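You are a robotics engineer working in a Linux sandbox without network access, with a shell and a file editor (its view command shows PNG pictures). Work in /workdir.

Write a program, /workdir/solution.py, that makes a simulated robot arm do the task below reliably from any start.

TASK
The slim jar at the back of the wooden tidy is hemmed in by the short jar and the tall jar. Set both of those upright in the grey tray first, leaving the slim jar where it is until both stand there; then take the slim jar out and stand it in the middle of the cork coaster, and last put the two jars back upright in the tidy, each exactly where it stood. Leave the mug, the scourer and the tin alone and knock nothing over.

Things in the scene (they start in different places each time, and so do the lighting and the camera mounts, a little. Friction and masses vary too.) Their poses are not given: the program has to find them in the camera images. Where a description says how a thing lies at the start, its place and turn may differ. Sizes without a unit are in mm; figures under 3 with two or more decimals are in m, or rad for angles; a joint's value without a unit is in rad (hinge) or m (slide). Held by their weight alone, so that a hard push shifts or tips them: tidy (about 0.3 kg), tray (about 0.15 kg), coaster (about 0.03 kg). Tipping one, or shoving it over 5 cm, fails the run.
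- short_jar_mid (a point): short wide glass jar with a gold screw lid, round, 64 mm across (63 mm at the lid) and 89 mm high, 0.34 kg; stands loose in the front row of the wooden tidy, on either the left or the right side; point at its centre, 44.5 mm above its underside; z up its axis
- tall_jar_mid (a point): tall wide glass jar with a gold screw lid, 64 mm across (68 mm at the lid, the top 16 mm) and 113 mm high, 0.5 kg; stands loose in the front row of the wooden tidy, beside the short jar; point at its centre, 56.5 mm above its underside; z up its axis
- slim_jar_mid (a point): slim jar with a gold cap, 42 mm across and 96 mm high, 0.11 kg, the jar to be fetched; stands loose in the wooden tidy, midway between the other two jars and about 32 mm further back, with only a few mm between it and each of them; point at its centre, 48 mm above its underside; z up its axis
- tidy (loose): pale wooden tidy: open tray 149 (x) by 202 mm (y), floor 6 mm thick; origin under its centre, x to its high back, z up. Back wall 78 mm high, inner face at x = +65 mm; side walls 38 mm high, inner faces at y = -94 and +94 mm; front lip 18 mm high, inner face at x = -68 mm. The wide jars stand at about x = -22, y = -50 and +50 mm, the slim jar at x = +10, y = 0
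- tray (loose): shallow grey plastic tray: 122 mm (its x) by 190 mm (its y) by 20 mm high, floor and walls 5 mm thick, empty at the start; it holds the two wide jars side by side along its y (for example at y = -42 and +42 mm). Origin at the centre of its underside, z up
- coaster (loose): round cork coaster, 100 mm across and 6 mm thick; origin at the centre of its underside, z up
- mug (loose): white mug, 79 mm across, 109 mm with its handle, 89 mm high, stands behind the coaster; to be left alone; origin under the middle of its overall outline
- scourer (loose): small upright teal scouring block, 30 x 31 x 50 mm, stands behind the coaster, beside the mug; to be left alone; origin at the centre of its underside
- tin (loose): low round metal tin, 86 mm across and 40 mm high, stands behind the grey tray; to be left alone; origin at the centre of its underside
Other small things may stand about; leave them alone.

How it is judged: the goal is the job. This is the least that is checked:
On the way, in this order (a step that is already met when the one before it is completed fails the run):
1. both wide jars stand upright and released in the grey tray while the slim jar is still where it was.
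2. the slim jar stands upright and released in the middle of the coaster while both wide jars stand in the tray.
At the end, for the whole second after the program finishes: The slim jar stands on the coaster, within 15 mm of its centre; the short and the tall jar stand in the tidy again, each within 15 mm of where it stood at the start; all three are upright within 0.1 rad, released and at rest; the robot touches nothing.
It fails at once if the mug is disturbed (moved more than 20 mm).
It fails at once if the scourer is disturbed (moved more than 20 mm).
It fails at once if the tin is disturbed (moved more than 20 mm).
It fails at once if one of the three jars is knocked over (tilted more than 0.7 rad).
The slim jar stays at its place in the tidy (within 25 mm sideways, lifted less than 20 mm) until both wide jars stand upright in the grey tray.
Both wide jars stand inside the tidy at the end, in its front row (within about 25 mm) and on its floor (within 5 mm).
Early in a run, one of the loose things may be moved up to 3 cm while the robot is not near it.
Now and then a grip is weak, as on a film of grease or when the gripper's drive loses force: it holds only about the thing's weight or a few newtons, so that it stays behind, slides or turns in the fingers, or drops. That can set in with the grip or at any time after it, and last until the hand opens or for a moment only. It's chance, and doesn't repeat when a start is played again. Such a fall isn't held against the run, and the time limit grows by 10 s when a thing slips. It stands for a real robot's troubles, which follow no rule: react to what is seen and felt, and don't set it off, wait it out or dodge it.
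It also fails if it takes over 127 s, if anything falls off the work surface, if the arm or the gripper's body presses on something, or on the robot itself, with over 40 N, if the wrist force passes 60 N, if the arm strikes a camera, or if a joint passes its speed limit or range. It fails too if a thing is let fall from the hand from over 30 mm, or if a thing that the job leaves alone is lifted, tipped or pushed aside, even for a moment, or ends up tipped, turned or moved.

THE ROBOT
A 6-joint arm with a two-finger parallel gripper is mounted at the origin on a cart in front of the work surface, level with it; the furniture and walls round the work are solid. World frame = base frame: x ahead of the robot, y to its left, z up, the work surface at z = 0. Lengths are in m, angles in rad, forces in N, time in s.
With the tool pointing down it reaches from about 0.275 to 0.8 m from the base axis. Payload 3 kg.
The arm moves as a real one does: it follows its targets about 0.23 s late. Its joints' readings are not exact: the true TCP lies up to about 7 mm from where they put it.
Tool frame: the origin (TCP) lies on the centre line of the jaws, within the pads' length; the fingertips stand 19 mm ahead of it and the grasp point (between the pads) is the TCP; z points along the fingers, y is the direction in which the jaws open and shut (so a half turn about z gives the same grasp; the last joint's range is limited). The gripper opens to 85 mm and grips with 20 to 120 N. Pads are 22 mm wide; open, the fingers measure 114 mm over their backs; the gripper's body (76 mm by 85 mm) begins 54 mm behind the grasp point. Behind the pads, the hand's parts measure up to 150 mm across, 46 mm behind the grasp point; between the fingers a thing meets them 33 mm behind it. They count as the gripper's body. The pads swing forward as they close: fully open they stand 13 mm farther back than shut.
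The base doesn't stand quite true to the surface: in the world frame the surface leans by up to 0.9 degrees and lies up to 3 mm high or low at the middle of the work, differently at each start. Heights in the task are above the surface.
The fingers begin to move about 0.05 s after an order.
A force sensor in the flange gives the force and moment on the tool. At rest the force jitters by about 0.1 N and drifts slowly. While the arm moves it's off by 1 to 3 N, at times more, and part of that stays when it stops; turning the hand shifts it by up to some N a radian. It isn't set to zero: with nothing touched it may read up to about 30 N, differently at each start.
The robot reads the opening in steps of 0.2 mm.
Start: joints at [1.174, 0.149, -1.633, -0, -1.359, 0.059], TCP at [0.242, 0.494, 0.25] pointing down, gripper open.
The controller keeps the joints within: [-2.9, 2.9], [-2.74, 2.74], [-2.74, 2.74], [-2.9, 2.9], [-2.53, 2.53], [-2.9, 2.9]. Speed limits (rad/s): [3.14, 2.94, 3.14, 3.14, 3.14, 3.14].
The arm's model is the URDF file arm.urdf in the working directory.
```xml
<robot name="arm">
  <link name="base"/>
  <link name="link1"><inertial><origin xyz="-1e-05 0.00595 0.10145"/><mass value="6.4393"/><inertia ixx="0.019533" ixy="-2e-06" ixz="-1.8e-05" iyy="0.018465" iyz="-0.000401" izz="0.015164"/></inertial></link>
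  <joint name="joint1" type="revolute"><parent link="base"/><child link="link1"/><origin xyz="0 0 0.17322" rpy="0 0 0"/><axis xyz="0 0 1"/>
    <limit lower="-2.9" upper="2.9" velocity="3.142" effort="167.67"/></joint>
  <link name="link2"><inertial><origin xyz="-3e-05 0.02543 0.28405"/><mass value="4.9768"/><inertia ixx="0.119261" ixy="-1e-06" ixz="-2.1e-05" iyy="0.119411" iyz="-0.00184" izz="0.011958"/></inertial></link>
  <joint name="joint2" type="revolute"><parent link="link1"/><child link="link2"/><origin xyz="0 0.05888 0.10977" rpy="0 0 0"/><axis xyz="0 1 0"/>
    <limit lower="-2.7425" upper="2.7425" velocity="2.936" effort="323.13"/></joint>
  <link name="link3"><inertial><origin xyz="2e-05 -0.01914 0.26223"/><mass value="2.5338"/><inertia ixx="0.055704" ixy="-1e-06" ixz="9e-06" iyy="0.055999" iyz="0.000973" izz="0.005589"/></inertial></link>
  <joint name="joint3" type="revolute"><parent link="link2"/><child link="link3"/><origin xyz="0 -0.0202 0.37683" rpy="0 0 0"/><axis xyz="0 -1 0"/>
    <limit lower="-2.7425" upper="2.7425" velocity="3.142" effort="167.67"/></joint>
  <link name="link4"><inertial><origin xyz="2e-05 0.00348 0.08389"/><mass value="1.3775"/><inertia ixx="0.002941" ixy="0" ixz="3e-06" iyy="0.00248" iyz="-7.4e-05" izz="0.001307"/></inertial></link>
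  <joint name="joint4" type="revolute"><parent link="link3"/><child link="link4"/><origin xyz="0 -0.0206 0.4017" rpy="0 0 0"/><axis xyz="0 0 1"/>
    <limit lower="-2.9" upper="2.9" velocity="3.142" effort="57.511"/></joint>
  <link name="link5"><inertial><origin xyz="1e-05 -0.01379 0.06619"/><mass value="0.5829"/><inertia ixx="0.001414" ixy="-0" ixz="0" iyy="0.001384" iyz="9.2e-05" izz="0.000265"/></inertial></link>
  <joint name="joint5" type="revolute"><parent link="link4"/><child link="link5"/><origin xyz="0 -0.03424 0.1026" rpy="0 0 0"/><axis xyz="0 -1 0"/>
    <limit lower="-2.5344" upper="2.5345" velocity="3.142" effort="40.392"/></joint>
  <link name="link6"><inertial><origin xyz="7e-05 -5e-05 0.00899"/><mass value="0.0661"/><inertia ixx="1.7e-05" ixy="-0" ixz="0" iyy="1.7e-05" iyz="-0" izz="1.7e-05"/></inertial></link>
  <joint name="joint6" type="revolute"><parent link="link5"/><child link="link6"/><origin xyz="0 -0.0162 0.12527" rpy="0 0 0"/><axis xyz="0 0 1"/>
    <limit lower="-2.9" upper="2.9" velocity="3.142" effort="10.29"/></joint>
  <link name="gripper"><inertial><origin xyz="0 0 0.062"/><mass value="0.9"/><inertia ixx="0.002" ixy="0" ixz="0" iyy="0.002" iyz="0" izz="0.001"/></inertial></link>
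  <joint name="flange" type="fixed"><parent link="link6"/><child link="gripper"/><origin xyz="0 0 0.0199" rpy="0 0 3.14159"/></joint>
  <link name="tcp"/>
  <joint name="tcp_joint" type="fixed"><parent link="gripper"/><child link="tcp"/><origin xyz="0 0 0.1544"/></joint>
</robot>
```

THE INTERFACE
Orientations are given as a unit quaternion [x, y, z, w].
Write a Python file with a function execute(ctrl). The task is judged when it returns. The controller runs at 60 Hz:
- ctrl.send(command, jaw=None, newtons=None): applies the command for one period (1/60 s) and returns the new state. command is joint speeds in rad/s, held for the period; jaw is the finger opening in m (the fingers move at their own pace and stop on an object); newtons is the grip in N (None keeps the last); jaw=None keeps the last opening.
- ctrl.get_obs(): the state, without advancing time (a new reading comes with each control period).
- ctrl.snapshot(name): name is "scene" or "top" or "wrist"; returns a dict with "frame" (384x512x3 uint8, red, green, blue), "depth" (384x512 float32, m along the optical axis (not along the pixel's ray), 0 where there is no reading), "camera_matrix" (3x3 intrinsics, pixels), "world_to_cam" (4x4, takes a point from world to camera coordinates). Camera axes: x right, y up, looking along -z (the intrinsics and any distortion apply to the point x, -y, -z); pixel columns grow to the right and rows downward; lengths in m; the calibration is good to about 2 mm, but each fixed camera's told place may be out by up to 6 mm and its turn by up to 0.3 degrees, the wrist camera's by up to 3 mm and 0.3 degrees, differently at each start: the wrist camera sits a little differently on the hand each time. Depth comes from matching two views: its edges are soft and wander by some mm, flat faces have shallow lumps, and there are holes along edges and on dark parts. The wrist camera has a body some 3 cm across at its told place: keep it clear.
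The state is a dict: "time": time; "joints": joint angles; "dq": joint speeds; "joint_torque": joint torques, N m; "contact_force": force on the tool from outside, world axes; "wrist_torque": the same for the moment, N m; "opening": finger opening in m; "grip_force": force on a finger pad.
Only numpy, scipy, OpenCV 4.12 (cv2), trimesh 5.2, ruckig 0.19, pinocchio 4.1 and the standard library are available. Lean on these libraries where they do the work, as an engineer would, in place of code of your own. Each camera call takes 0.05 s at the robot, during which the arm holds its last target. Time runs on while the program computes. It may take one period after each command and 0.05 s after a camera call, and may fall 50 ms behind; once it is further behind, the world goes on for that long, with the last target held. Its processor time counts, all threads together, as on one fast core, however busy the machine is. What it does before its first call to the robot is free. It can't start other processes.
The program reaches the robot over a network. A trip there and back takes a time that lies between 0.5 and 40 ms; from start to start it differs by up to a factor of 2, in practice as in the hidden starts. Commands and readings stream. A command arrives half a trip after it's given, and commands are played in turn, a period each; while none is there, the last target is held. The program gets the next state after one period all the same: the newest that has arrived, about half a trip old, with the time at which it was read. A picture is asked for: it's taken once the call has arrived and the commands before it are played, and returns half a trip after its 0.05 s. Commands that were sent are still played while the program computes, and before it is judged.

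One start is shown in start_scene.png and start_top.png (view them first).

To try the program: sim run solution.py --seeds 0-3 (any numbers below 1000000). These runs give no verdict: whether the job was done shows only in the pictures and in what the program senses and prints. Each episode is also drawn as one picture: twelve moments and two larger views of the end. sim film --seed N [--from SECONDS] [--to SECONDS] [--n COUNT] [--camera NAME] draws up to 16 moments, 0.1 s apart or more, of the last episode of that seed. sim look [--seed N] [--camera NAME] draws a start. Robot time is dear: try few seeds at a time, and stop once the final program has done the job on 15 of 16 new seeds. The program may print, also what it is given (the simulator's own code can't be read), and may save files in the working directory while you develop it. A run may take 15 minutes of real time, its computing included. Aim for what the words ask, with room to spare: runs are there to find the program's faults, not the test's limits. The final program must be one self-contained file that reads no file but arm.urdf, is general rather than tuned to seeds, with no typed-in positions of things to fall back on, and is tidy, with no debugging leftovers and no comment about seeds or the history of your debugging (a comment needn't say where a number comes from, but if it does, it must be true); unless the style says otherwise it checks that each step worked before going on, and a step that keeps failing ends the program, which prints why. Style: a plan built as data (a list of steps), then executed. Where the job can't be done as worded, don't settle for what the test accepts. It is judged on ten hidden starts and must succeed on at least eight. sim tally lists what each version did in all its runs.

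View /workdir/start_scene.png

View /workdir/start_top.png

```bash
cd /workdir; ls -la; sim --help; nproc; python3 -V
```

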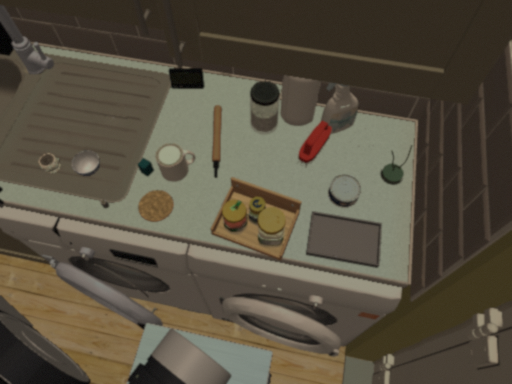

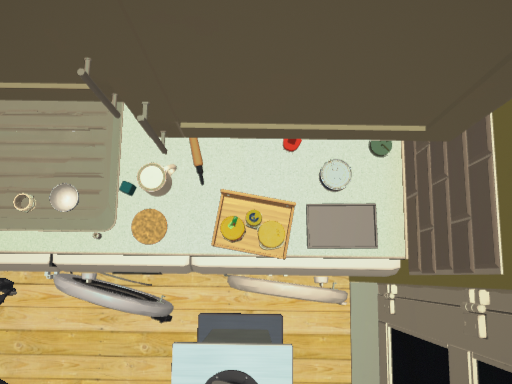

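```text
total 476
drwxr-xr-x  3 agent agent   4096 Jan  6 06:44 .
drwxr-xr-x 23 root  root    4096 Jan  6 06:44 ..
-rw-r--r--  1 agent agent   3056 Jan  1  1970 arm.urdf
drwxr-xr-x  2 agent agent   4096 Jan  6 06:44 pics
-rw-r--r--  1 agent agent 247026 Jan  1  1970 start_scene.png
-rw-r--r--  1 agent agent 220686 Jan  1  1970 start_top.png
usage: sim [-h] {run,look,film,tally} ...

positional arguments:
  {run,look,film,tally}

options:
  -h, --help            show this help message and exit
4
Python 3.13.15
```

```bash
cd /workdir; for c in run look film tally; do sim $c -h; done; ls pics; for s in 1 2 3; do sim look --seed $s; done
```

```text
usage: sim run [-h] [--seeds SEEDS] [--film] program

positional arguments:
  program

options:
  -h, --help     show this help message and exit
  --seeds SEEDS
  --film
usage: sim look [-h] [--seed SEED] [--camera CAMERA]

options:
  -h, --help       show this help message and exit
  --seed SEED
  --camera CAMERA
usage: sim film [-h] [--seed SEED] [--from START] [--to STOP] [--n N]
                [--camera CAMERA]

options:
  -h, --help       show this help message and exit
  --seed SEED
  --from START
  --to STOP
  --n N
  --camera CAMERA
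usage: sim tally [-h] [program]

positional arguments:
  program

options:
  -h, --help  show this help message and exit
picture: /workdir/pics/look_1.png
picture: /workdir/pics/look_2.png
picture: /workdir/pics/look_3.png
```

View /workdir/pics/look_1.png

View /workdir/pics/look_2.png

View /workdir/pics/look_3.png

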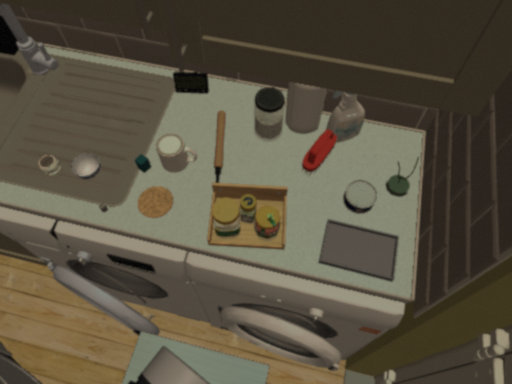

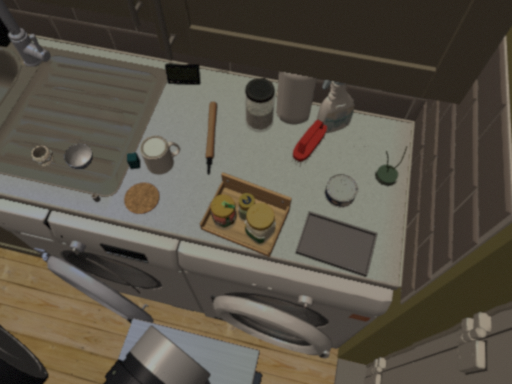

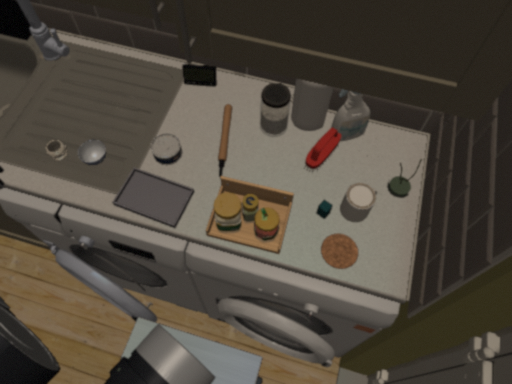

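```bash
cd /workdir; mkdir -p dev data; cat > dev/probe0.py <<'E'
import numpy as np, pickle, time
def execute(ctrl):
    o=ctrl.get_obs(); print(o)
    d={n:ctrl.snapshot(n) for n in ("scene","top","wrist")}
    d['obs']=o
    for n in ("scene","top","wrist"):
        print(n,d[n]['camera_matrix'],np.linalg.inv(d[n]['world_to_cam']).round(4), d[n].keys())
    pickle.dump(d,open('/workdir/data/p0_%d.pkl'%(time.time()*1000),'wb'))
E
sim run dev/probe0.py --seeds 0; ls data
```

```text
seed 0: ran (1.52 s)
  peaks (forces smoothed over 0.04 s; joint_speed as a share of its limit): {'wrist_N': 0.02, 'joint_speed': 0.0}
  printed:
    {'time': 0.0, 'joints': array([ 1.17389289e+00,  1.49605967e-01, -1.63352583e+00,  8.44052136e-05,
           -1.35950134e+00,  5.88752862e-02]), 'dq': array([ 9.02516648e-04, -4.26017655e-04, -2.06120766e-03, -1.14635662e-03,
           -1.37878091e-03,  9.62525420e-05]), 'joint_torque': array([-5.10624409e-02, -3.49213136e+01,  2.01662704e+01, -7.15449130e-01,
            4.68089866e-03,  5.96772063e-03]), 'contact_force': array([  5.42463659,   9.78104866, -16.34210435]), 'wrist_torque': array([ 0.22365336, -0.30155591, -0.1048119 ]), 'grip_force': 0.0, 'opening': 0.08541}
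    scene [[423.66327044   0.         254.20650853]
     [  0.         423.66327044 189.691463  ]
     [  0.           0.           1.        ]] [[ 0.2091  0.8683 -0.4498  0.0171]
     [-0.9775  0.1734 -0.1197 -0.1833]
     [-0.0259  0.4647  0.8851  1.0511]
     [ 0.      0.      0.      1.    ]] dict_keys(['frame', 'depth', 'camera_matrix', 'world_to_cam'])
    top [[505.46180691   0.         252.63582662]
     [  0.         505.46180691 187.29251012]
     [  0.           0.           1.        ]] [[ 0.0026  0.9858 -0.1677  0.3269]
     [-1.      0.0015 -0.0064 -0.029 ]
     [-0.0061  0.1677  0.9858  1.3666]
     [ 0.      0.      0.      1.    ]] dict_keys(['frame', 'depth', 'camera_matrix', 'world_to_cam'])
    wrist [[362.55984927   0.         262.49719605]
     [  0.         362.55984927 180.86550895]
     [  0.           0.           1.        ]] [[ 8.978e-01  4.160e-01  1.448e-01  2.887e-01]
     [-4.405e-01  8.482e-01  2.941e-01  5.652e-01]
     [-5.000e-04 -3.278e-01  9.447e-01  3.735e-01]
     [ 0.000e+00  0.000e+00  0.000e+00  1.000e+00]] dict_keys(['frame', 'depth', 'camera_matrix', 'world_to_cam'])
1 run
p0_1799217943597.pkl
```

```bash
cd /workdir; cat > dev/util.py <<'E'
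import numpy as np, cv2, pickle, glob
def cloud(s):
    K=s['camera_matrix'];d=s['depth'];T=np.linalg.inv(s['world_to_cam'])
    v,u=np.mgrid[:d.shape[0],:d.shape[1]]
    p=np.stack([(u-K[0,2])/K[0,0]*d,-(v-K[1,2])/K[1,1]*d,-d],-1)
    P=p@T[:3,:3].T+T[:3,3]; P[d<=0]=np.nan
    return P
def hm(P,lo=-.01,hi=.13):
    z=np.nan_to_num(P[...,2],nan=-9)
    im=cv2.applyColorMap((np.clip((z-lo)/(hi-lo),0,1)*255).astype(np.uint8),cv2.COLORMAP_TURBO); im[z<-8]=0
    return im
E
cat > dev/v0.py <<'E'
from util import *
d=pickle.load(open(sorted(glob.glob('/workdir/data/p0*'))[0],'rb'))
rows=[]
for n in ("scene","top","wrist"):
    P=cloud(d[n]); rows.append(np.hstack([d[n]['frame'][...,::-1],hm(P),hm(P,-0.1,1.0)]))
cv2.imwrite('/workdir/pics/a.png',np.vstack(rows))
P=np.concatenate([cloud(d[n]).reshape(-1,3) for n in ('scene','top')]); P=P[np.isfinite(P[:,0])]
for z in np.arange(.15,1.1,.05):
    m=(P[:,2]>z)&(P[:,2]<z+.05)&(abs(P[:,1])<.45)&(P[:,0]>.3)
    if m.sum(): print(round(z,2),m.sum(),np.percentile(P[m,0],[0,1,10,50]).round(3))
P=cloud(d['top'])
for n,(u,v) in dict(coaster=(149,226),tray=(341,226),tall=(271,234),short=(232,228),slim=(253,218),mug=(152,177),tin=(335,174),tbl=(190,230),edge=(190,255),rightedge=(402,200)).items(): print(n,P[v,u].round(3))
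E
cd dev; python3 v0.py
```

View /workdir/pics/a.png

```text
0.15 1163 [0.646 0.669 0.773 0.813]
0.2 194 [0.634 0.638 0.758 0.81 ]
0.25 67 [0.621 0.623 0.637 0.73 ]
0.3 62 [0.61  0.61  0.625 0.701]
0.35 86 [0.588 0.596 0.61  0.67 ]
0.4 350 [0.568 0.587 0.597 0.608]
0.45 7038 [0.552 0.578 0.582 0.586]
0.5 14863 [0.545 0.564 0.583 0.591]
0.55 12598 [0.547 0.558 0.585 0.594]
0.6 8352 [0.555 0.58  0.584 0.598]
0.65 7004 [0.553 0.568 0.591 0.6  ]
0.7 7473 [0.588 0.59  0.593 0.6  ]
0.75 7765 [0.588 0.59  0.593 0.599]
0.8 8497 [0.588 0.59  0.592 0.6  ]
0.85 9100 [0.588 0.589 0.592 0.6  ]
0.9 351 [0.589 0.589 0.59  0.591]
coaster [0.452 0.258 0.011]
tray [ 0.453 -0.258  0.008]
tall [ 0.429 -0.069  0.035]
short [0.445 0.034 0.024]
slim [ 0.463 -0.022  0.113]
mug [ 0.588  0.257 -0.001]
tin [ 0.59  -0.241  0.034]
tbl [0.442 0.149 0.003]
edge [ 0.377  0.155 -0.058]
rightedge [ 0.525 -0.428 -0.003]
```

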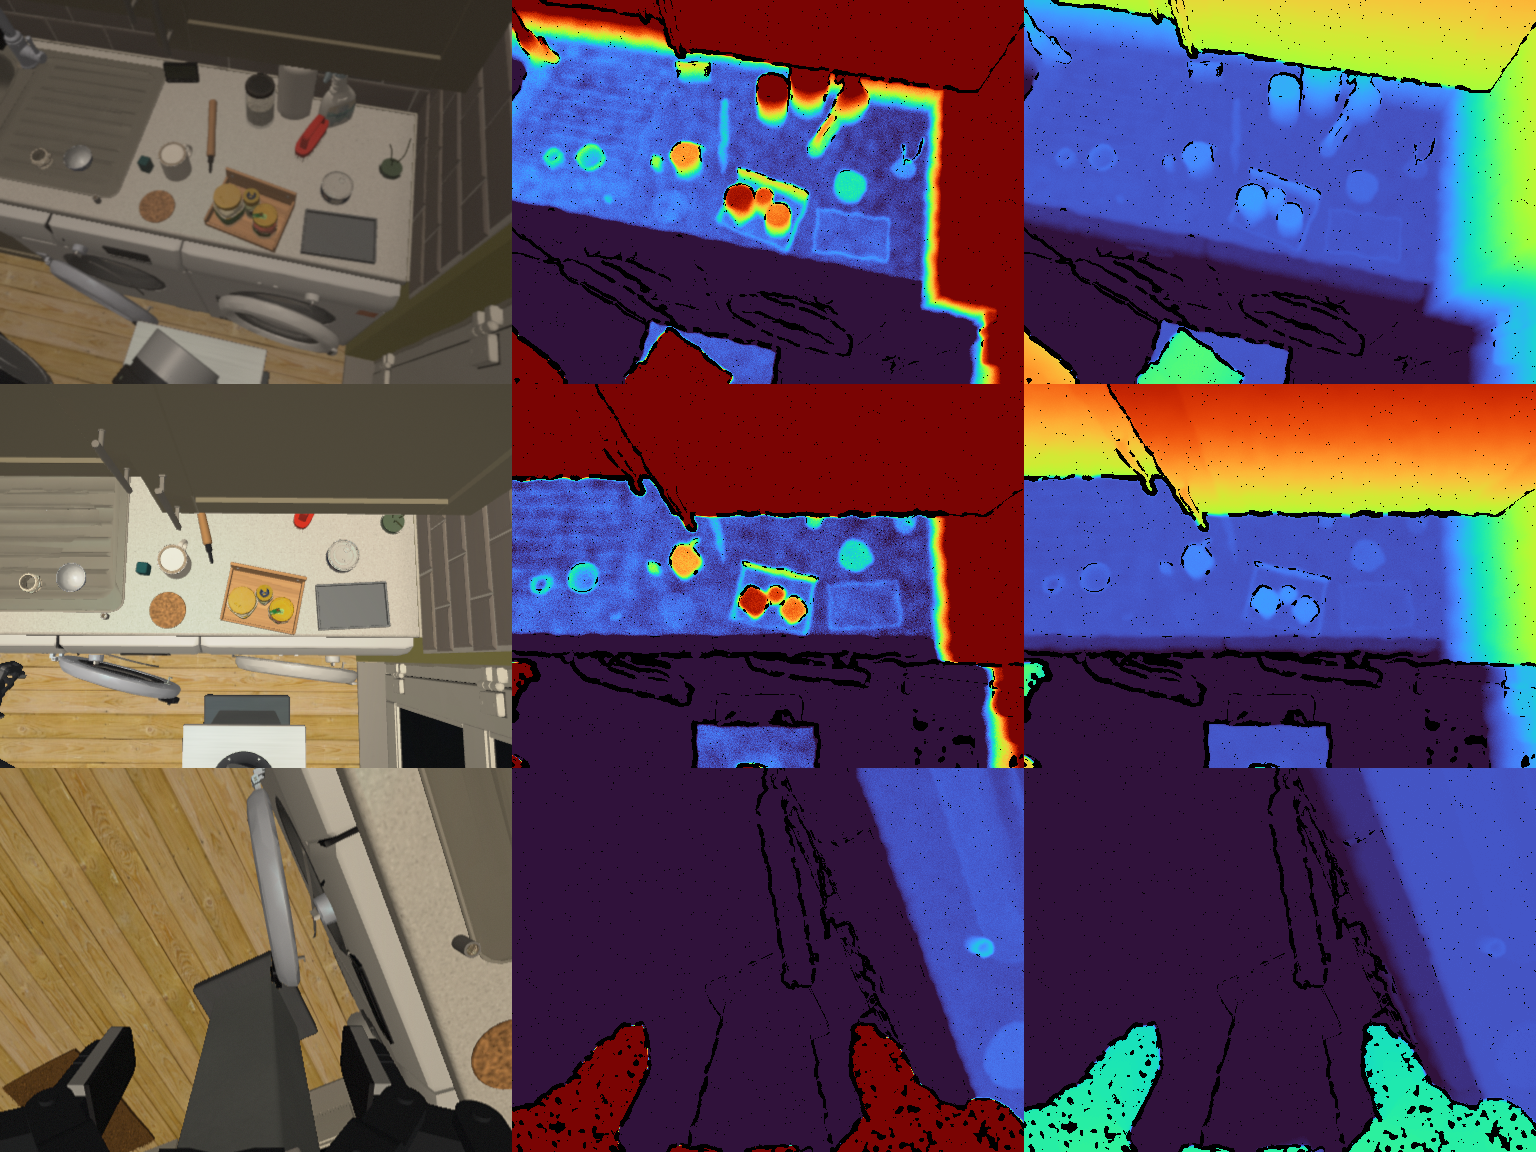

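```bash
cd /workdir; cat > dev/probe1.py <<'E'
import numpy as np, pickle, time, pinocchio as pin
from ruckig import Ruckig, InputParameter, Trajectory
M=pin.buildModelFromUrdf('arm.urdf');D=M.createData();F=M.getFrameId('tcp')
def fk(q):
    pin.framesForwardKinematics(M,D,q);return D.oMf[F].homogeneous.copy()
def rot(yaw):
    c,s=np.cos(yaw),np.sin(yaw);return np.array([[c,s,0],[s,-c,0],[0,0,-1.]])
def ik(p,q):
    q=q.copy()
    for _ in range(3):
        T=fk(q);e=np.r_[p[:3]-T[:3,3],pin.log3(rot(p[3])@T[:3,:3].T)]
        q+=np.linalg.solve(pin.computeFrameJacobian(M,D,q,F,pin.LOCAL_WORLD_ALIGNED),e)
    return q
def execute(ctrl):
    o=ctrl.get_obs();q=o['joints'].copy();T=fk(q);print(T.round(3))
    p=np.r_[T[:3,3],np.arctan2(T[1,0],T[0,0])];print(p)
    log=[];snaps=[]
    def snap(n):
        s=ctrl.snapshot(n);s['name']=n;s['obs']=ctrl.get_obs();s['T']=fk(s['obs']['joints']);s['p']=p.copy();snaps.append(s)
        if n=='wrist':print((np.linalg.inv(s['T'])@np.linalg.inv(s['world_to_cam']))[:3].round(4).ravel(), (s['obs']['joints']-q).round(4))
    def move(g):
        nonlocal p,q
        i=InputParameter(4);i.current_position=list(p);i.target_position=list(g);i.max_velocity=[.35,.35,.3,1.6];i.max_acceleration=[.8,.8,.8,4];i.max_jerk=[5,5,5,25]
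        t=Trajectory(4);Ruckig(4).calculate(i,t)
        for k in range(int(t.duration*60)+35):
            p=np.array(t.at_time(min((k+1)/60,t.duration))[0]);qn=ik(p,q);o=ctrl.send((qn-q)*60);q=qn;log.append((q.copy(),o))
    for n in('scene','top','wrist'):snap(n)
    y0=p[3]-1.115  # camera outward along +x
    move([.42,.25,.2,y0]);snap('wrist')
    move([.44,.24,.18,y0+1.57]);snap('wrist')
    move([.44,-.02,.2,y0+1.57]);snap('wrist');snap('top');snap('scene')
    move([.44,-.02,.2,y0]);snap('wrist')
    move([.44,-.25,.2,y0+1.57]);snap('wrist')
    pickle.dump((snaps,log),open('/workdir/data/p1_%d.pkl'%(time.time()*1000),'wb'))
E
sim run dev/probe1.py --seeds 1-3
```

```text
seed 1: ran (12.2 s)
  peaks (forces smoothed over 0.04 s; joint_speed as a share of its limit): {'wrist_N': 0.99, 'joint_speed': 0.63}
  printed:
    [[ 0.44   0.898 -0.     0.242]
     [ 0.898 -0.44  -0.001  0.494]
     [-0.001 -0.    -1.     0.25 ]
     [ 0.     0.     0.     1.   ]]
    [0.24196723 0.49366018 0.24974822 1.11499613]
    [-4.000e-04  9.451e-01  3.268e-01  8.470e-02  1.000e+00  2.000e-04
      6.000e-04  1.050e-02  5.000e-04  3.268e-01 -9.451e-01 -1.238e-01] [ 0.  0.  0.  0. -0. -0.]
    [-0.000e+00  9.453e-01  3.262e-01  8.480e-02  1.000e+00 -3.000e-04
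      9.000e-04  1.020e-02  9.000e-04  3.262e-01 -9.453e-01 -1.243e-01] [ 0.0007 -0.0009  0.0004  0.0001 -0.0001 -0.0001]
    [-6.000e-04  9.450e-01  3.269e-01  8.470e-02  1.000e+00  3.000e-04
      9.000e-04  1.040e-02  7.000e-04  3.269e-01 -9.450e-01 -1.237e-01] [ 0.     -0.0006 -0.0002  0.0001 -0.      0.0005]
    [-2.000e-04  9.451e-01  3.268e-01  8.480e-02  1.000e+00  1.000e-04
      5.000e-04  1.050e-02  4.000e-04  3.268e-01 -9.451e-01 -1.238e-01] [ 0.0005 -0.0004  0.0003  0.0001  0.0003  0.0001]
    [-1.000e-04  9.451e-01  3.268e-01  8.470e-02  1.000e+00 -1.000e-04
      5.000e-04  1.050e-02  5.000e-04  3.268e-01 -9.451e-01 -1.238e-01] [-0.     -0.0005  0.0003  0.0001  0.     -0.0005]
    [-5.000e-04  9.451e-01  3.269e-01  8.480e-02  1.000e+00  4.000e-04
      6.000e-04  1.040e-02  4.000e-04  3.269e-01 -9.451e-01 -1.239e-01] [ 0.0003 -0.0014 -0.0002  0.0001 -0.0024  0.0006]
seed 2: ran (12.24 s)
  peaks (forces smoothed over 0.04 s; joint_speed as a share of its limit): {'wrist_N': 0.99, 'joint_speed': 0.63}
  printed:
    [[ 0.44   0.898 -0.     0.242]
     [ 0.898 -0.44  -0.001  0.494]
     [-0.001 -0.    -1.     0.25 ]
     [ 0.     0.     0.     1.   ]]
    [0.24196483 0.49366342 0.24974813 1.11498753]
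    [-3.000e-04  9.451e-01  3.268e-01  8.470e-02  1.000e+00  2.000e-04
      6.000e-04  1.050e-02  5.000e-04  3.268e-01 -9.451e-01 -1.238e-01] [-0. -0. -0. -0.  0. -0.]
    [-1.000e-04  9.453e-01  3.263e-01  8.480e-02  1.000e+00 -2.000e-04
      8.000e-04  1.030e-02  9.000e-04  3.263e-01 -9.453e-01 -1.242e-01] [ 0.0007 -0.001   0.0005  0.0001 -0.0001 -0.0001]
    [-6.000e-04  9.450e-01  3.269e-01  8.470e-02  1.000e+00  3.000e-04
      8.000e-04  1.040e-02  7.000e-04  3.269e-01 -9.450e-01 -1.237e-01] [ 0.     -0.0006 -0.0002  0.0001 -0.      0.0005]
    [-3.000e-04  9.451e-01  3.268e-01  8.480e-02  1.000e+00  1.000e-04
      5.000e-04  1.050e-02  5.000e-04  3.268e-01 -9.451e-01 -1.238e-01] [ 0.0005 -0.0004  0.0003  0.0001  0.0003  0.0001]
    [-1.000e-04  9.451e-01  3.268e-01  8.470e-02  1.000e+00 -1.000e-04
      5.000e-04  1.050e-02  5.000e-04  3.268e-01 -9.451e-01 -1.238e-01] [-0.     -0.0005  0.0003  0.0001  0.     -0.0005]
    [-5.000e-04  9.451e-01  3.269e-01  8.480e-02  1.000e+00  4.000e-04
      6.000e-04  1.040e-02  4.000e-04  3.269e-01 -9.451e-01 -1.239e-01] [ 0.0004 -0.0014 -0.0002  0.0001 -0.0024  0.0007]
seed 3: ran (12.22 s)
  peaks (forces smoothed over 0.04 s; joint_speed as a share of its limit): {'wrist_N': 0.98, 'joint_speed': 0.63}
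  printed:
    [[ 0.44   0.898 -0.     0.242]
     [ 0.898 -0.44  -0.001  0.494]
     [-0.001 -0.    -1.     0.25 ]
     [ 0.     0.     0.     1.   ]]
    [0.24198003 0.49366011 0.24974397 1.11497844]
    [-3.000e-04  9.451e-01  3.268e-01  8.470e-02  1.000e+00  1.000e-04
      6.000e-04  1.050e-02  5.000e-04  3.268e-01 -9.451e-01 -1.238e-01] [-0. -0.  0.  0. -0.  0.]
    [-0.000e+00  9.453e-01  3.262e-01  8.480e-02  1.000e+00 -3.000e-04
      9.000e-04  1.020e-02  1.000e-03  3.262e-01 -9.453e-01 -1.243e-01] [ 0.0007 -0.001   0.0004  0.     -0.0001 -0.0001]
    [-6.000e-04  9.451e-01  3.269e-01  8.470e-02  1.000e+00  3.000e-04
      8.000e-04  1.040e-02  7.000e-04  3.269e-01 -9.451e-01 -1.237e-01] [ 0.0001 -0.0006 -0.0002  0.0001 -0.      0.0005]
    [-3.000e-04  9.451e-01  3.268e-01  8.480e-02  1.000e+00  1.000e-04
      5.000e-04  1.050e-02  4.000e-04  3.268e-01 -9.451e-01 -1.238e-01] [ 0.0006 -0.0004  0.0003  0.0001  0.0002  0.0001]
    [-1.000e-04  9.451e-01  3.268e-01  8.470e-02  1.000e+00 -1.000e-04
      5.000e-04  1.050e-02  5.000e-04  3.268e-01 -9.451e-01 -1.238e-01] [-0.     -0.0005  0.0003  0.0001  0.     -0.0004]
    [-6.000e-04  9.451e-01  3.269e-01  8.480e-02  1.000e+00  4.000e-04
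      6.000e-04  1.040e-02  4.000e-04  3.269e-01 -9.451e-01 -1.239e-01] [ 0.0004 -0.0014 -0.0002  0.0001 -0.0024  0.0006]
seed 1 drawn, picture: /workdir/pics/film_4_1.png
seed 2 drawn, picture: /workdir/pics/film_4_2.png
seed 3 drawn, picture: /workdir/pics/film_4_3.png
3 run
```

```bash
cd /workdir/dev; cat > v1.py <<'E'
from util import *
for k,f in enumerate(sorted(glob.glob('/workdir/data/p1*'))):
    sn,log=pickle.load(open(f,'rb'))
    w=[s for s in sn if s['name']=='wrist'][1:]
    rows=[np.hstack([s['frame'][...,::-1],hm(cloud(s)),hm(cloud(s),-.01,.03)]) for s in (w[1],w[2],w[3],w[4])]
    cv2.imwrite('/workdir/pics/a%d.png'%k,np.vstack(rows))
    print(w[0]['camera_matrix'].ravel())
E
python3 v1.py
```

View /workdir/pics/a0.png

View /workdir/pics/a2.png

View /workdir/pics/film_4_1.png

```text
[362.55984927   0.         262.49719605   0.         362.55984927
 180.86550895   0.           0.           1.        ]
[362.55984927   0.         262.49719605   0.         362.55984927
 180.86550895   0.           0.           1.        ]
[362.55984927   0.         262.49719605   0.         362.55984927
 180.86550895   0.           0.           1.        ]
```

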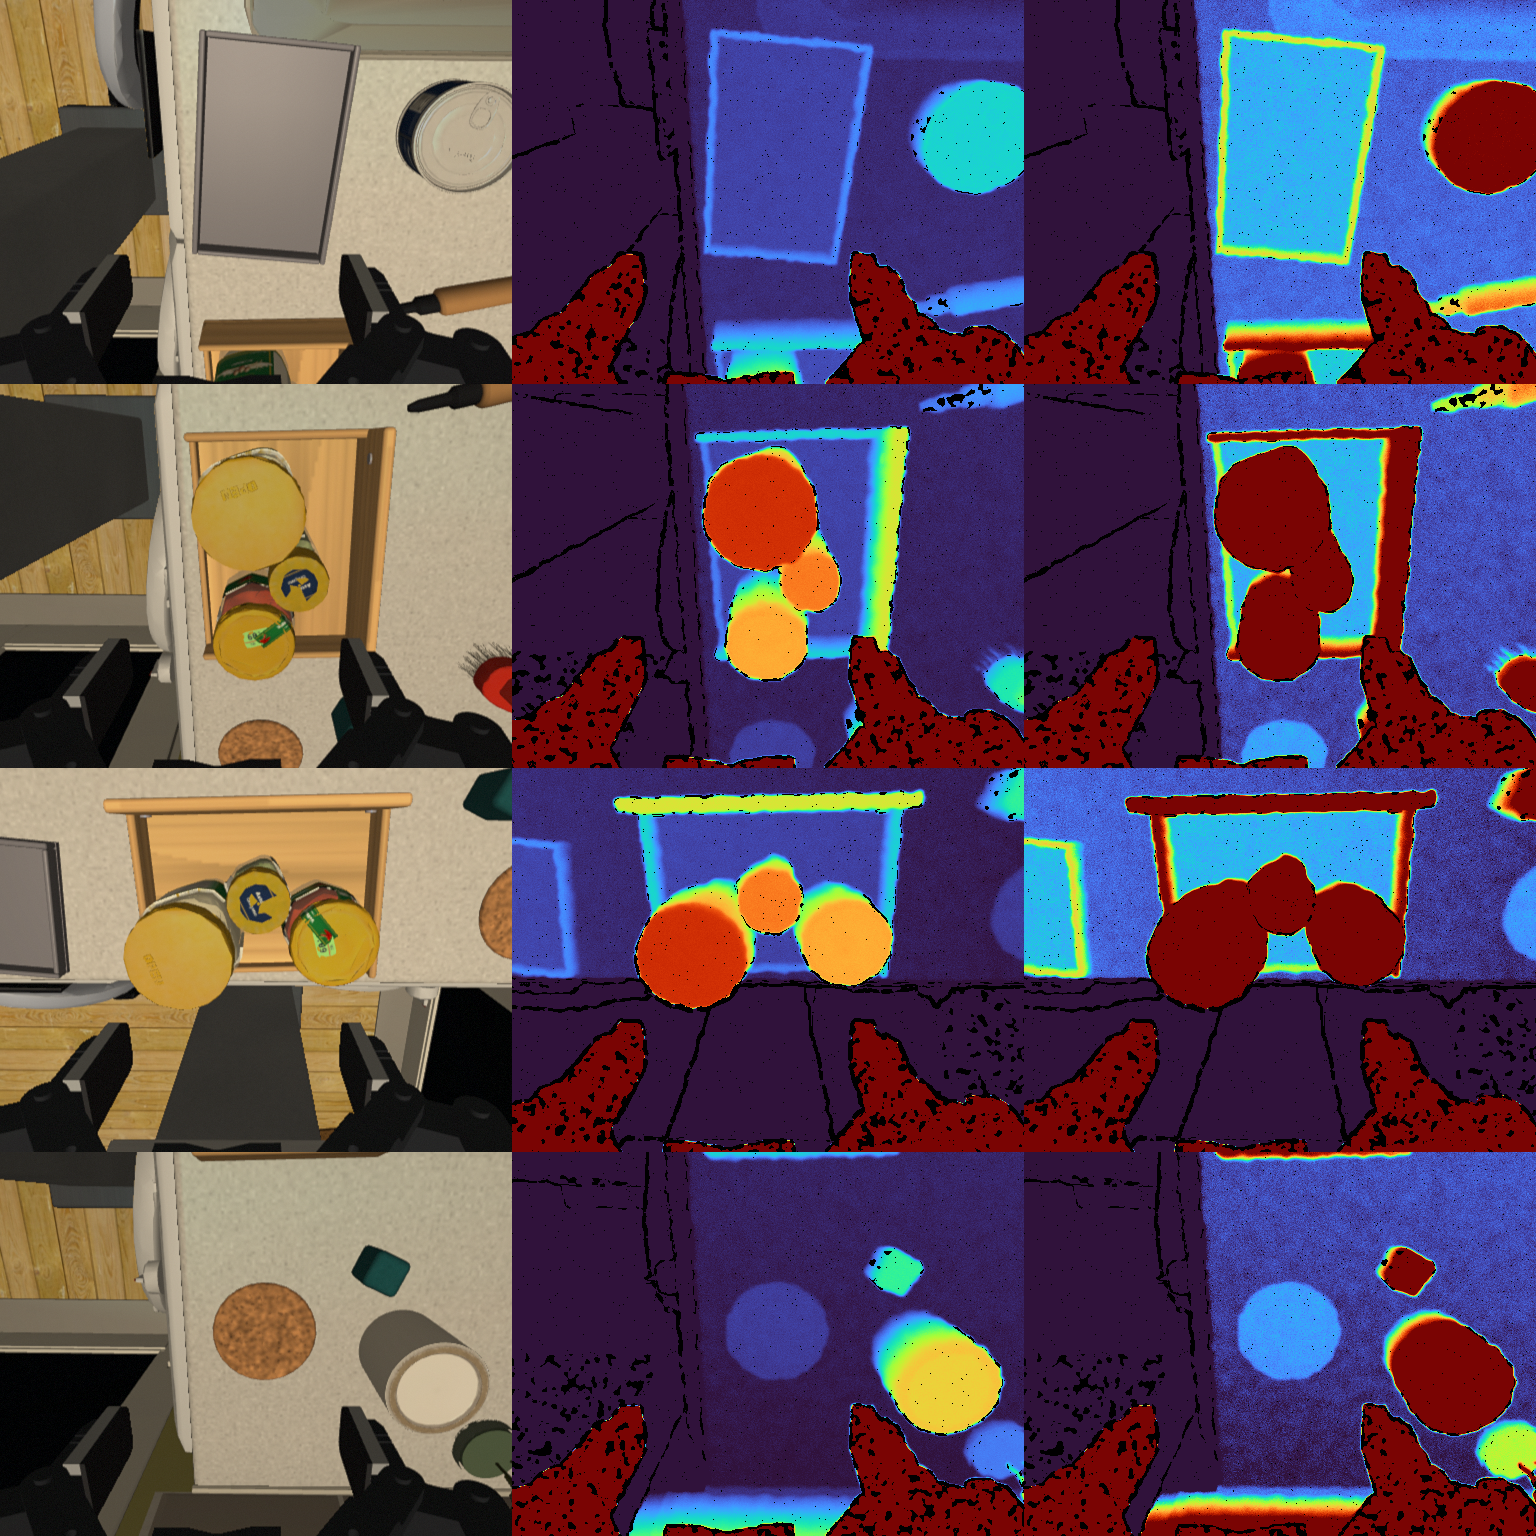

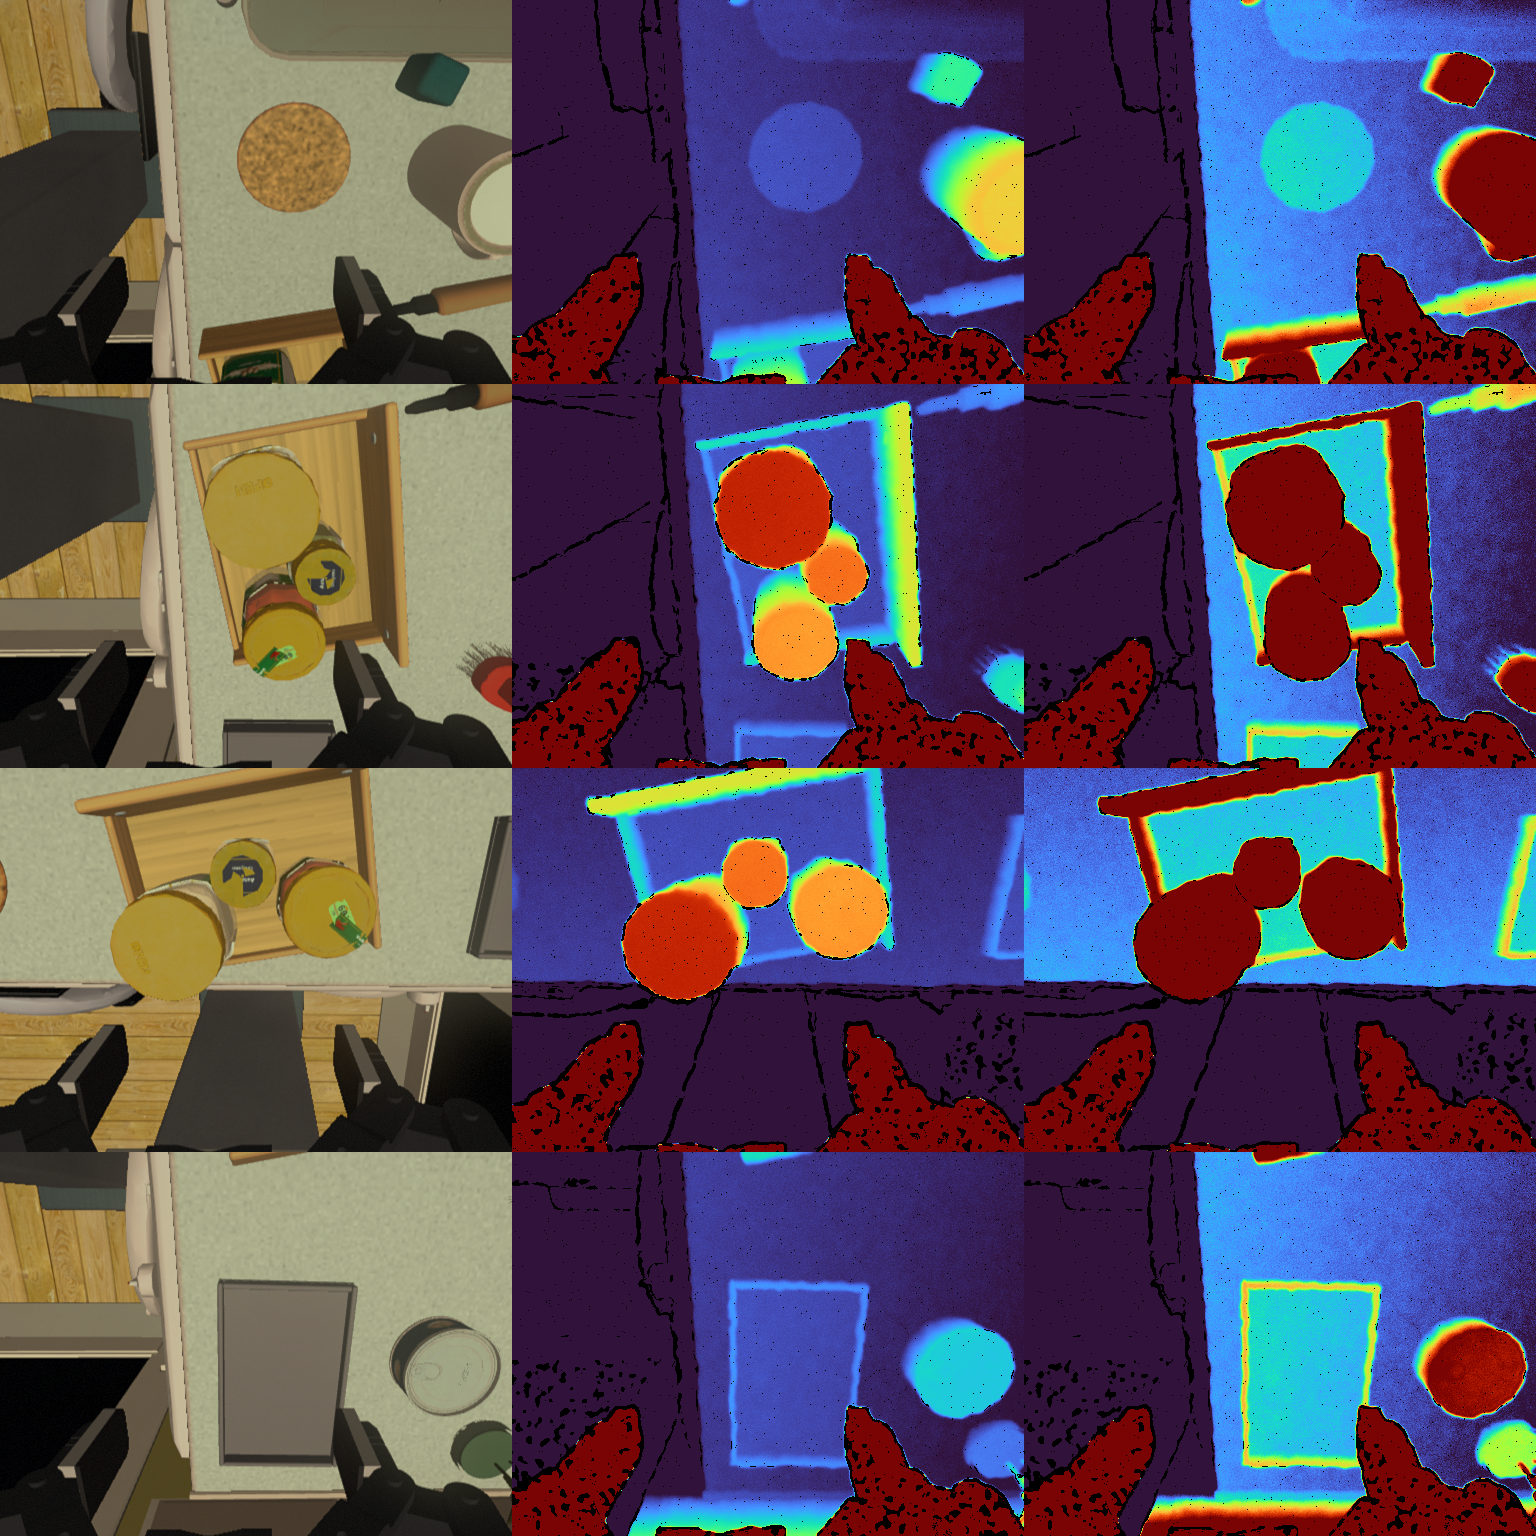

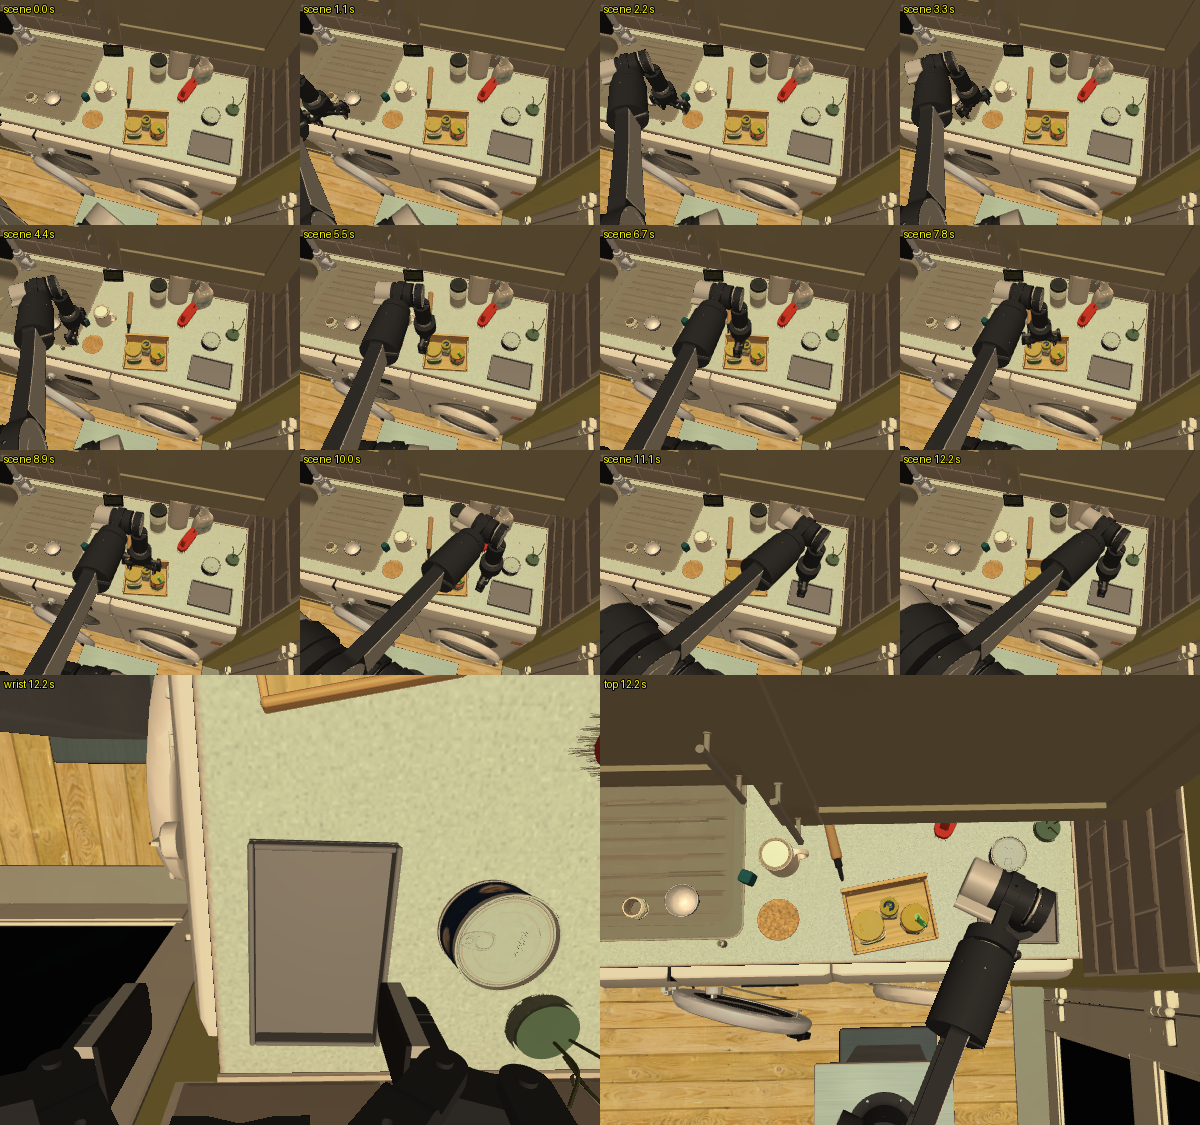

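```bash
cd /workdir/dev; python3 -c "import matplotlib; print(matplotlib.__version__)"; cat > v2.py <<'E'
from util import *
for k,f in enumerate(sorted(glob.glob('/workdir/data/p1*'))):
    sn,log=pickle.load(open(f,'rb'))
    qt=np.array([l[0] for l in log]);q=np.array([l[1]['joints'] for l in log]);F=np.array([l[1]['contact_force'] for l in log]);t=np.array([l[1]['time'] for l in log])
    n=120
    # fit delay + two first-order lags
    best=[]
    for d in range(0,14):
      for a in np.arange(.01,.25,.01):
        for b in (0.001,.02,.04,.06,.08,.1):
          x=y=qt[0,0];o=[]
          for i in range(n):
            x+=(qt[max(i-d,0),0]-x)*(1-np.exp(-1/60/a));y+=(x-y)*(1-np.exp(-1/60/b));o.append(y)
          best.append((np.std(np.array(o)-q[:n,0]),d,a,b))
    print(sorted(best)[:3])
    print((F[::20]-F[0]).round(1).T)
    print(np.diff(F,axis=0).std(0), t[:6])
    # heights
    for s in sn[5:6]+sn[8:9]:
        P=cloud(s).reshape(-1,3);P=P[np.isfinite(P[:,0])];m=(abs(P[:,2])<.015)&(P[:,0]>.39)
        A=np.c_[P[:,:2]-[.45,0],np.ones(len(P))]
        for tol in (.006,.003,.002,.0015,.0015):
            c=np.linalg.lstsq(A[m],P[m,2],rcond=None)[0];h=P[:,2]-A@c;m=(abs(h)<tol)&(P[:,0]>.39)
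        hh,e=np.histogram(h,np.arange(-.0005,.13,.001));print(c.round(4),h[m].std().round(4),[(i,hh[i]) for i in range(1,len(hh)-1) if hh[i]>600 and hh[i]>=hh[i-1] and hh[i]>=hh[i+1]])
E
python3 v2.py
```

```text
[(np.float64(0.000891222009328715), 8, np.float64(0.11), 0.02), (np.float64(0.0009233973785194689), 6, np.float64(0.08), 0.08), (np.float64(0.0009957574864503224), 6, np.float64(0.060000000000000005), 0.1)]
[[ 0.  -1.4  0.6  0.9 -0.3  0.7  0.1  0.6  0.3 -0.1 -0.6 -0.1 -1.2 -1.1
   1.9 -0.  -0.5 -0.5  0.1 -0.4 -0.1  0.8  0.5  0.4  0.5  0.7 -1.   0.7
   0.3 -0.7 -0.1]
 [ 0.   0.4  2.5 -0.4 -2.5 -2.1 -1.7 -1.8 -1.3 -1.4 -0.6 -0.  -0.4  1.
  -0.6  0.6 -0.6  0.6  1.2  1.  -0.2 -0.  -1.2 -1.6 -1.5 -0.1 -1.2 -1.3
   1.1  0.5 -0.1]
 [ 0.   1.1 -1.7  1.7 -0.1 -1.4 -1.1 -2.  -0.7 -0.1 -0.6 -0.9 -0.5 -1.8
  -0.4 -0.1  0.6 -1.1 -0.5 -1.3 -2.  -1.2 -0.8 -0.8 -1.9 -2.  -1.1 -1.1
  -2.3 -1.8 -1.7]]
[0.60925216 0.61469217 0.63174492] [0.2417 0.2583 0.275  0.2917 0.3083 0.325 ]
[-0.0006  0.0033 -0.0065] 0.0007 [(6, np.int64(6062)), (38, np.int64(610)), (78, np.int64(839)), (94, np.int64(2187)), (103, np.int64(1154)), (120, np.int64(4408))]
[-0.0048  0.0099 -0.0058] 0.0007 [(6, np.int64(8017)), (78, np.int64(1426)), (94, np.int64(2689)), (102, np.int64(1307)), (119, np.int64(4163))]
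[(np.float64(0.0009086140316061089), 8, np.float64(0.12), 0.02), (np.float64(0.000983680908971458), 6, np.float64(0.09), 0.08), (np.float64(0.0010904878090944254), 6, np.float64(0.06999999999999999), 0.1)]
[[ 0.  -0.9  1.7 -0.8 -1.8 -2.  -2.1 -2.5 -0.1  0.4 -0.8  0.4  0.7  0.7
   0.9 -1.6  1.1 -0.1  0.3  0.6 -1.8 -0.8 -1.5 -1.6 -1.1 -1.4 -0.9  0.4
  -0.1 -0.7  0.5]
 [ 0.   1.2 -1.5 -0.7 -0.6 -1.2 -1.  -1.  -1.8 -1.2 -0.3  0.8  0.2  0.9
   1.4  2.6 -0.8  1.1  0.7  0.3 -0.4 -1.4 -1.  -0.9 -1.3 -0.8  0.  -2.2
  -0.7  0.2  1. ]
 [ 0.   0.9 -0.2 -0.1  0.7  0.2  0.5 -0.2  0.4  0.5 -0.4 -0.   0.8 -0.2
  -1.3 -0.2  0.4  0.3 -0.4  0.7 -0.5 -0.3  0.8 -0.5 -0.4 -0.3  1.  -1.2
   2.1 -0.1 -0.2]]
[0.65703575 0.60264189 0.61911997] [0.2417 0.2583 0.275  0.2917 0.3083 0.325 ]
[-0.0176  0.0033 -0.0033] 0.0008 [(5, np.int64(3911)), (15, np.int64(728)), (77, np.int64(674)), (93, np.int64(2998)), (101, np.int64(1168)), (117, np.int64(2942))]
[-0.0213  0.0024 -0.0036] 0.0008 [(5, np.int64(5788)), (77, np.int64(1265)), (93, np.int64(2779)), (101, np.int64(1239)), (118, np.int64(3181))]
[(np.float64(0.0008856220280736892), 8, np.float64(0.11), 0.02), (np.float64(0.0009137224675754226), 6, np.float64(0.08), 0.08), (np.float64(0.0009905800156153912), 6, np.float64(0.09999999999999999), 0.06)]
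[[ 0.   0.3 -1.3 -3.8 -4.2 -4.9 -4.9 -4.2 -3.6 -1.1  0.8  0.7  0.7  1.3
   0.5  0.9  1.1  1.3  1.   1.   0.2 -2.4 -2.6 -5.2 -4.7 -4.4 -3.8 -0.4
   1.7  2.   1.7]
 [ 0.   1.8  1.7  0.5  0.4  0.1  0.6  0.5 -0.3  0.6  1.8  2.6  2.4  3.1
   2.5  1.   3.1  2.6  3.2  3.2 -0.6 -0.4  0.4  0.7  0.3  0.4 -1.3 -0.
   0.6  1.6  2.5]
 [ 0.   1.5  0.3 -0.2 -0.6  0.3  0.   1.  -0.2 -0.2 -1.   0.  -0.6 -0.5
   0.1 -0.7  0.5  0.2 -0.   0.5 -0.3 -0.8  0.7  0.5  0.2 -0.8 -0.   1.2
  -0.2  0.6  0.1]]
[0.63667488 0.5953919  0.64432384] [0.2333 0.25   0.2667 0.2833 0.3    0.3167]
[-0.027  -0.0012 -0.0034] 0.0007 [(6, np.int64(4974)), (18, np.int64(833)), (38, np.int64(625)), (78, np.int64(1069)), (94, np.int64(2057)), (103, np.int64(1204)), (120, np.int64(4954))]
[-0.0258  0.0018 -0.0034] 0.0007 [(6, np.int64(8070)), (37, np.int64(606)), (78, np.int64(1173)), (94, np.int64(2606)), (103, np.int64(1550)), (120, np.int64(4490))]
Traceback (most recent call last):
  File "<string>", line 1, in <module>
    import matplotlib; print(matplotlib.__version__)
    ^^^^^^^^^^^^^^^^^
ModuleNotFoundError: No module named 'matplotlib'
```

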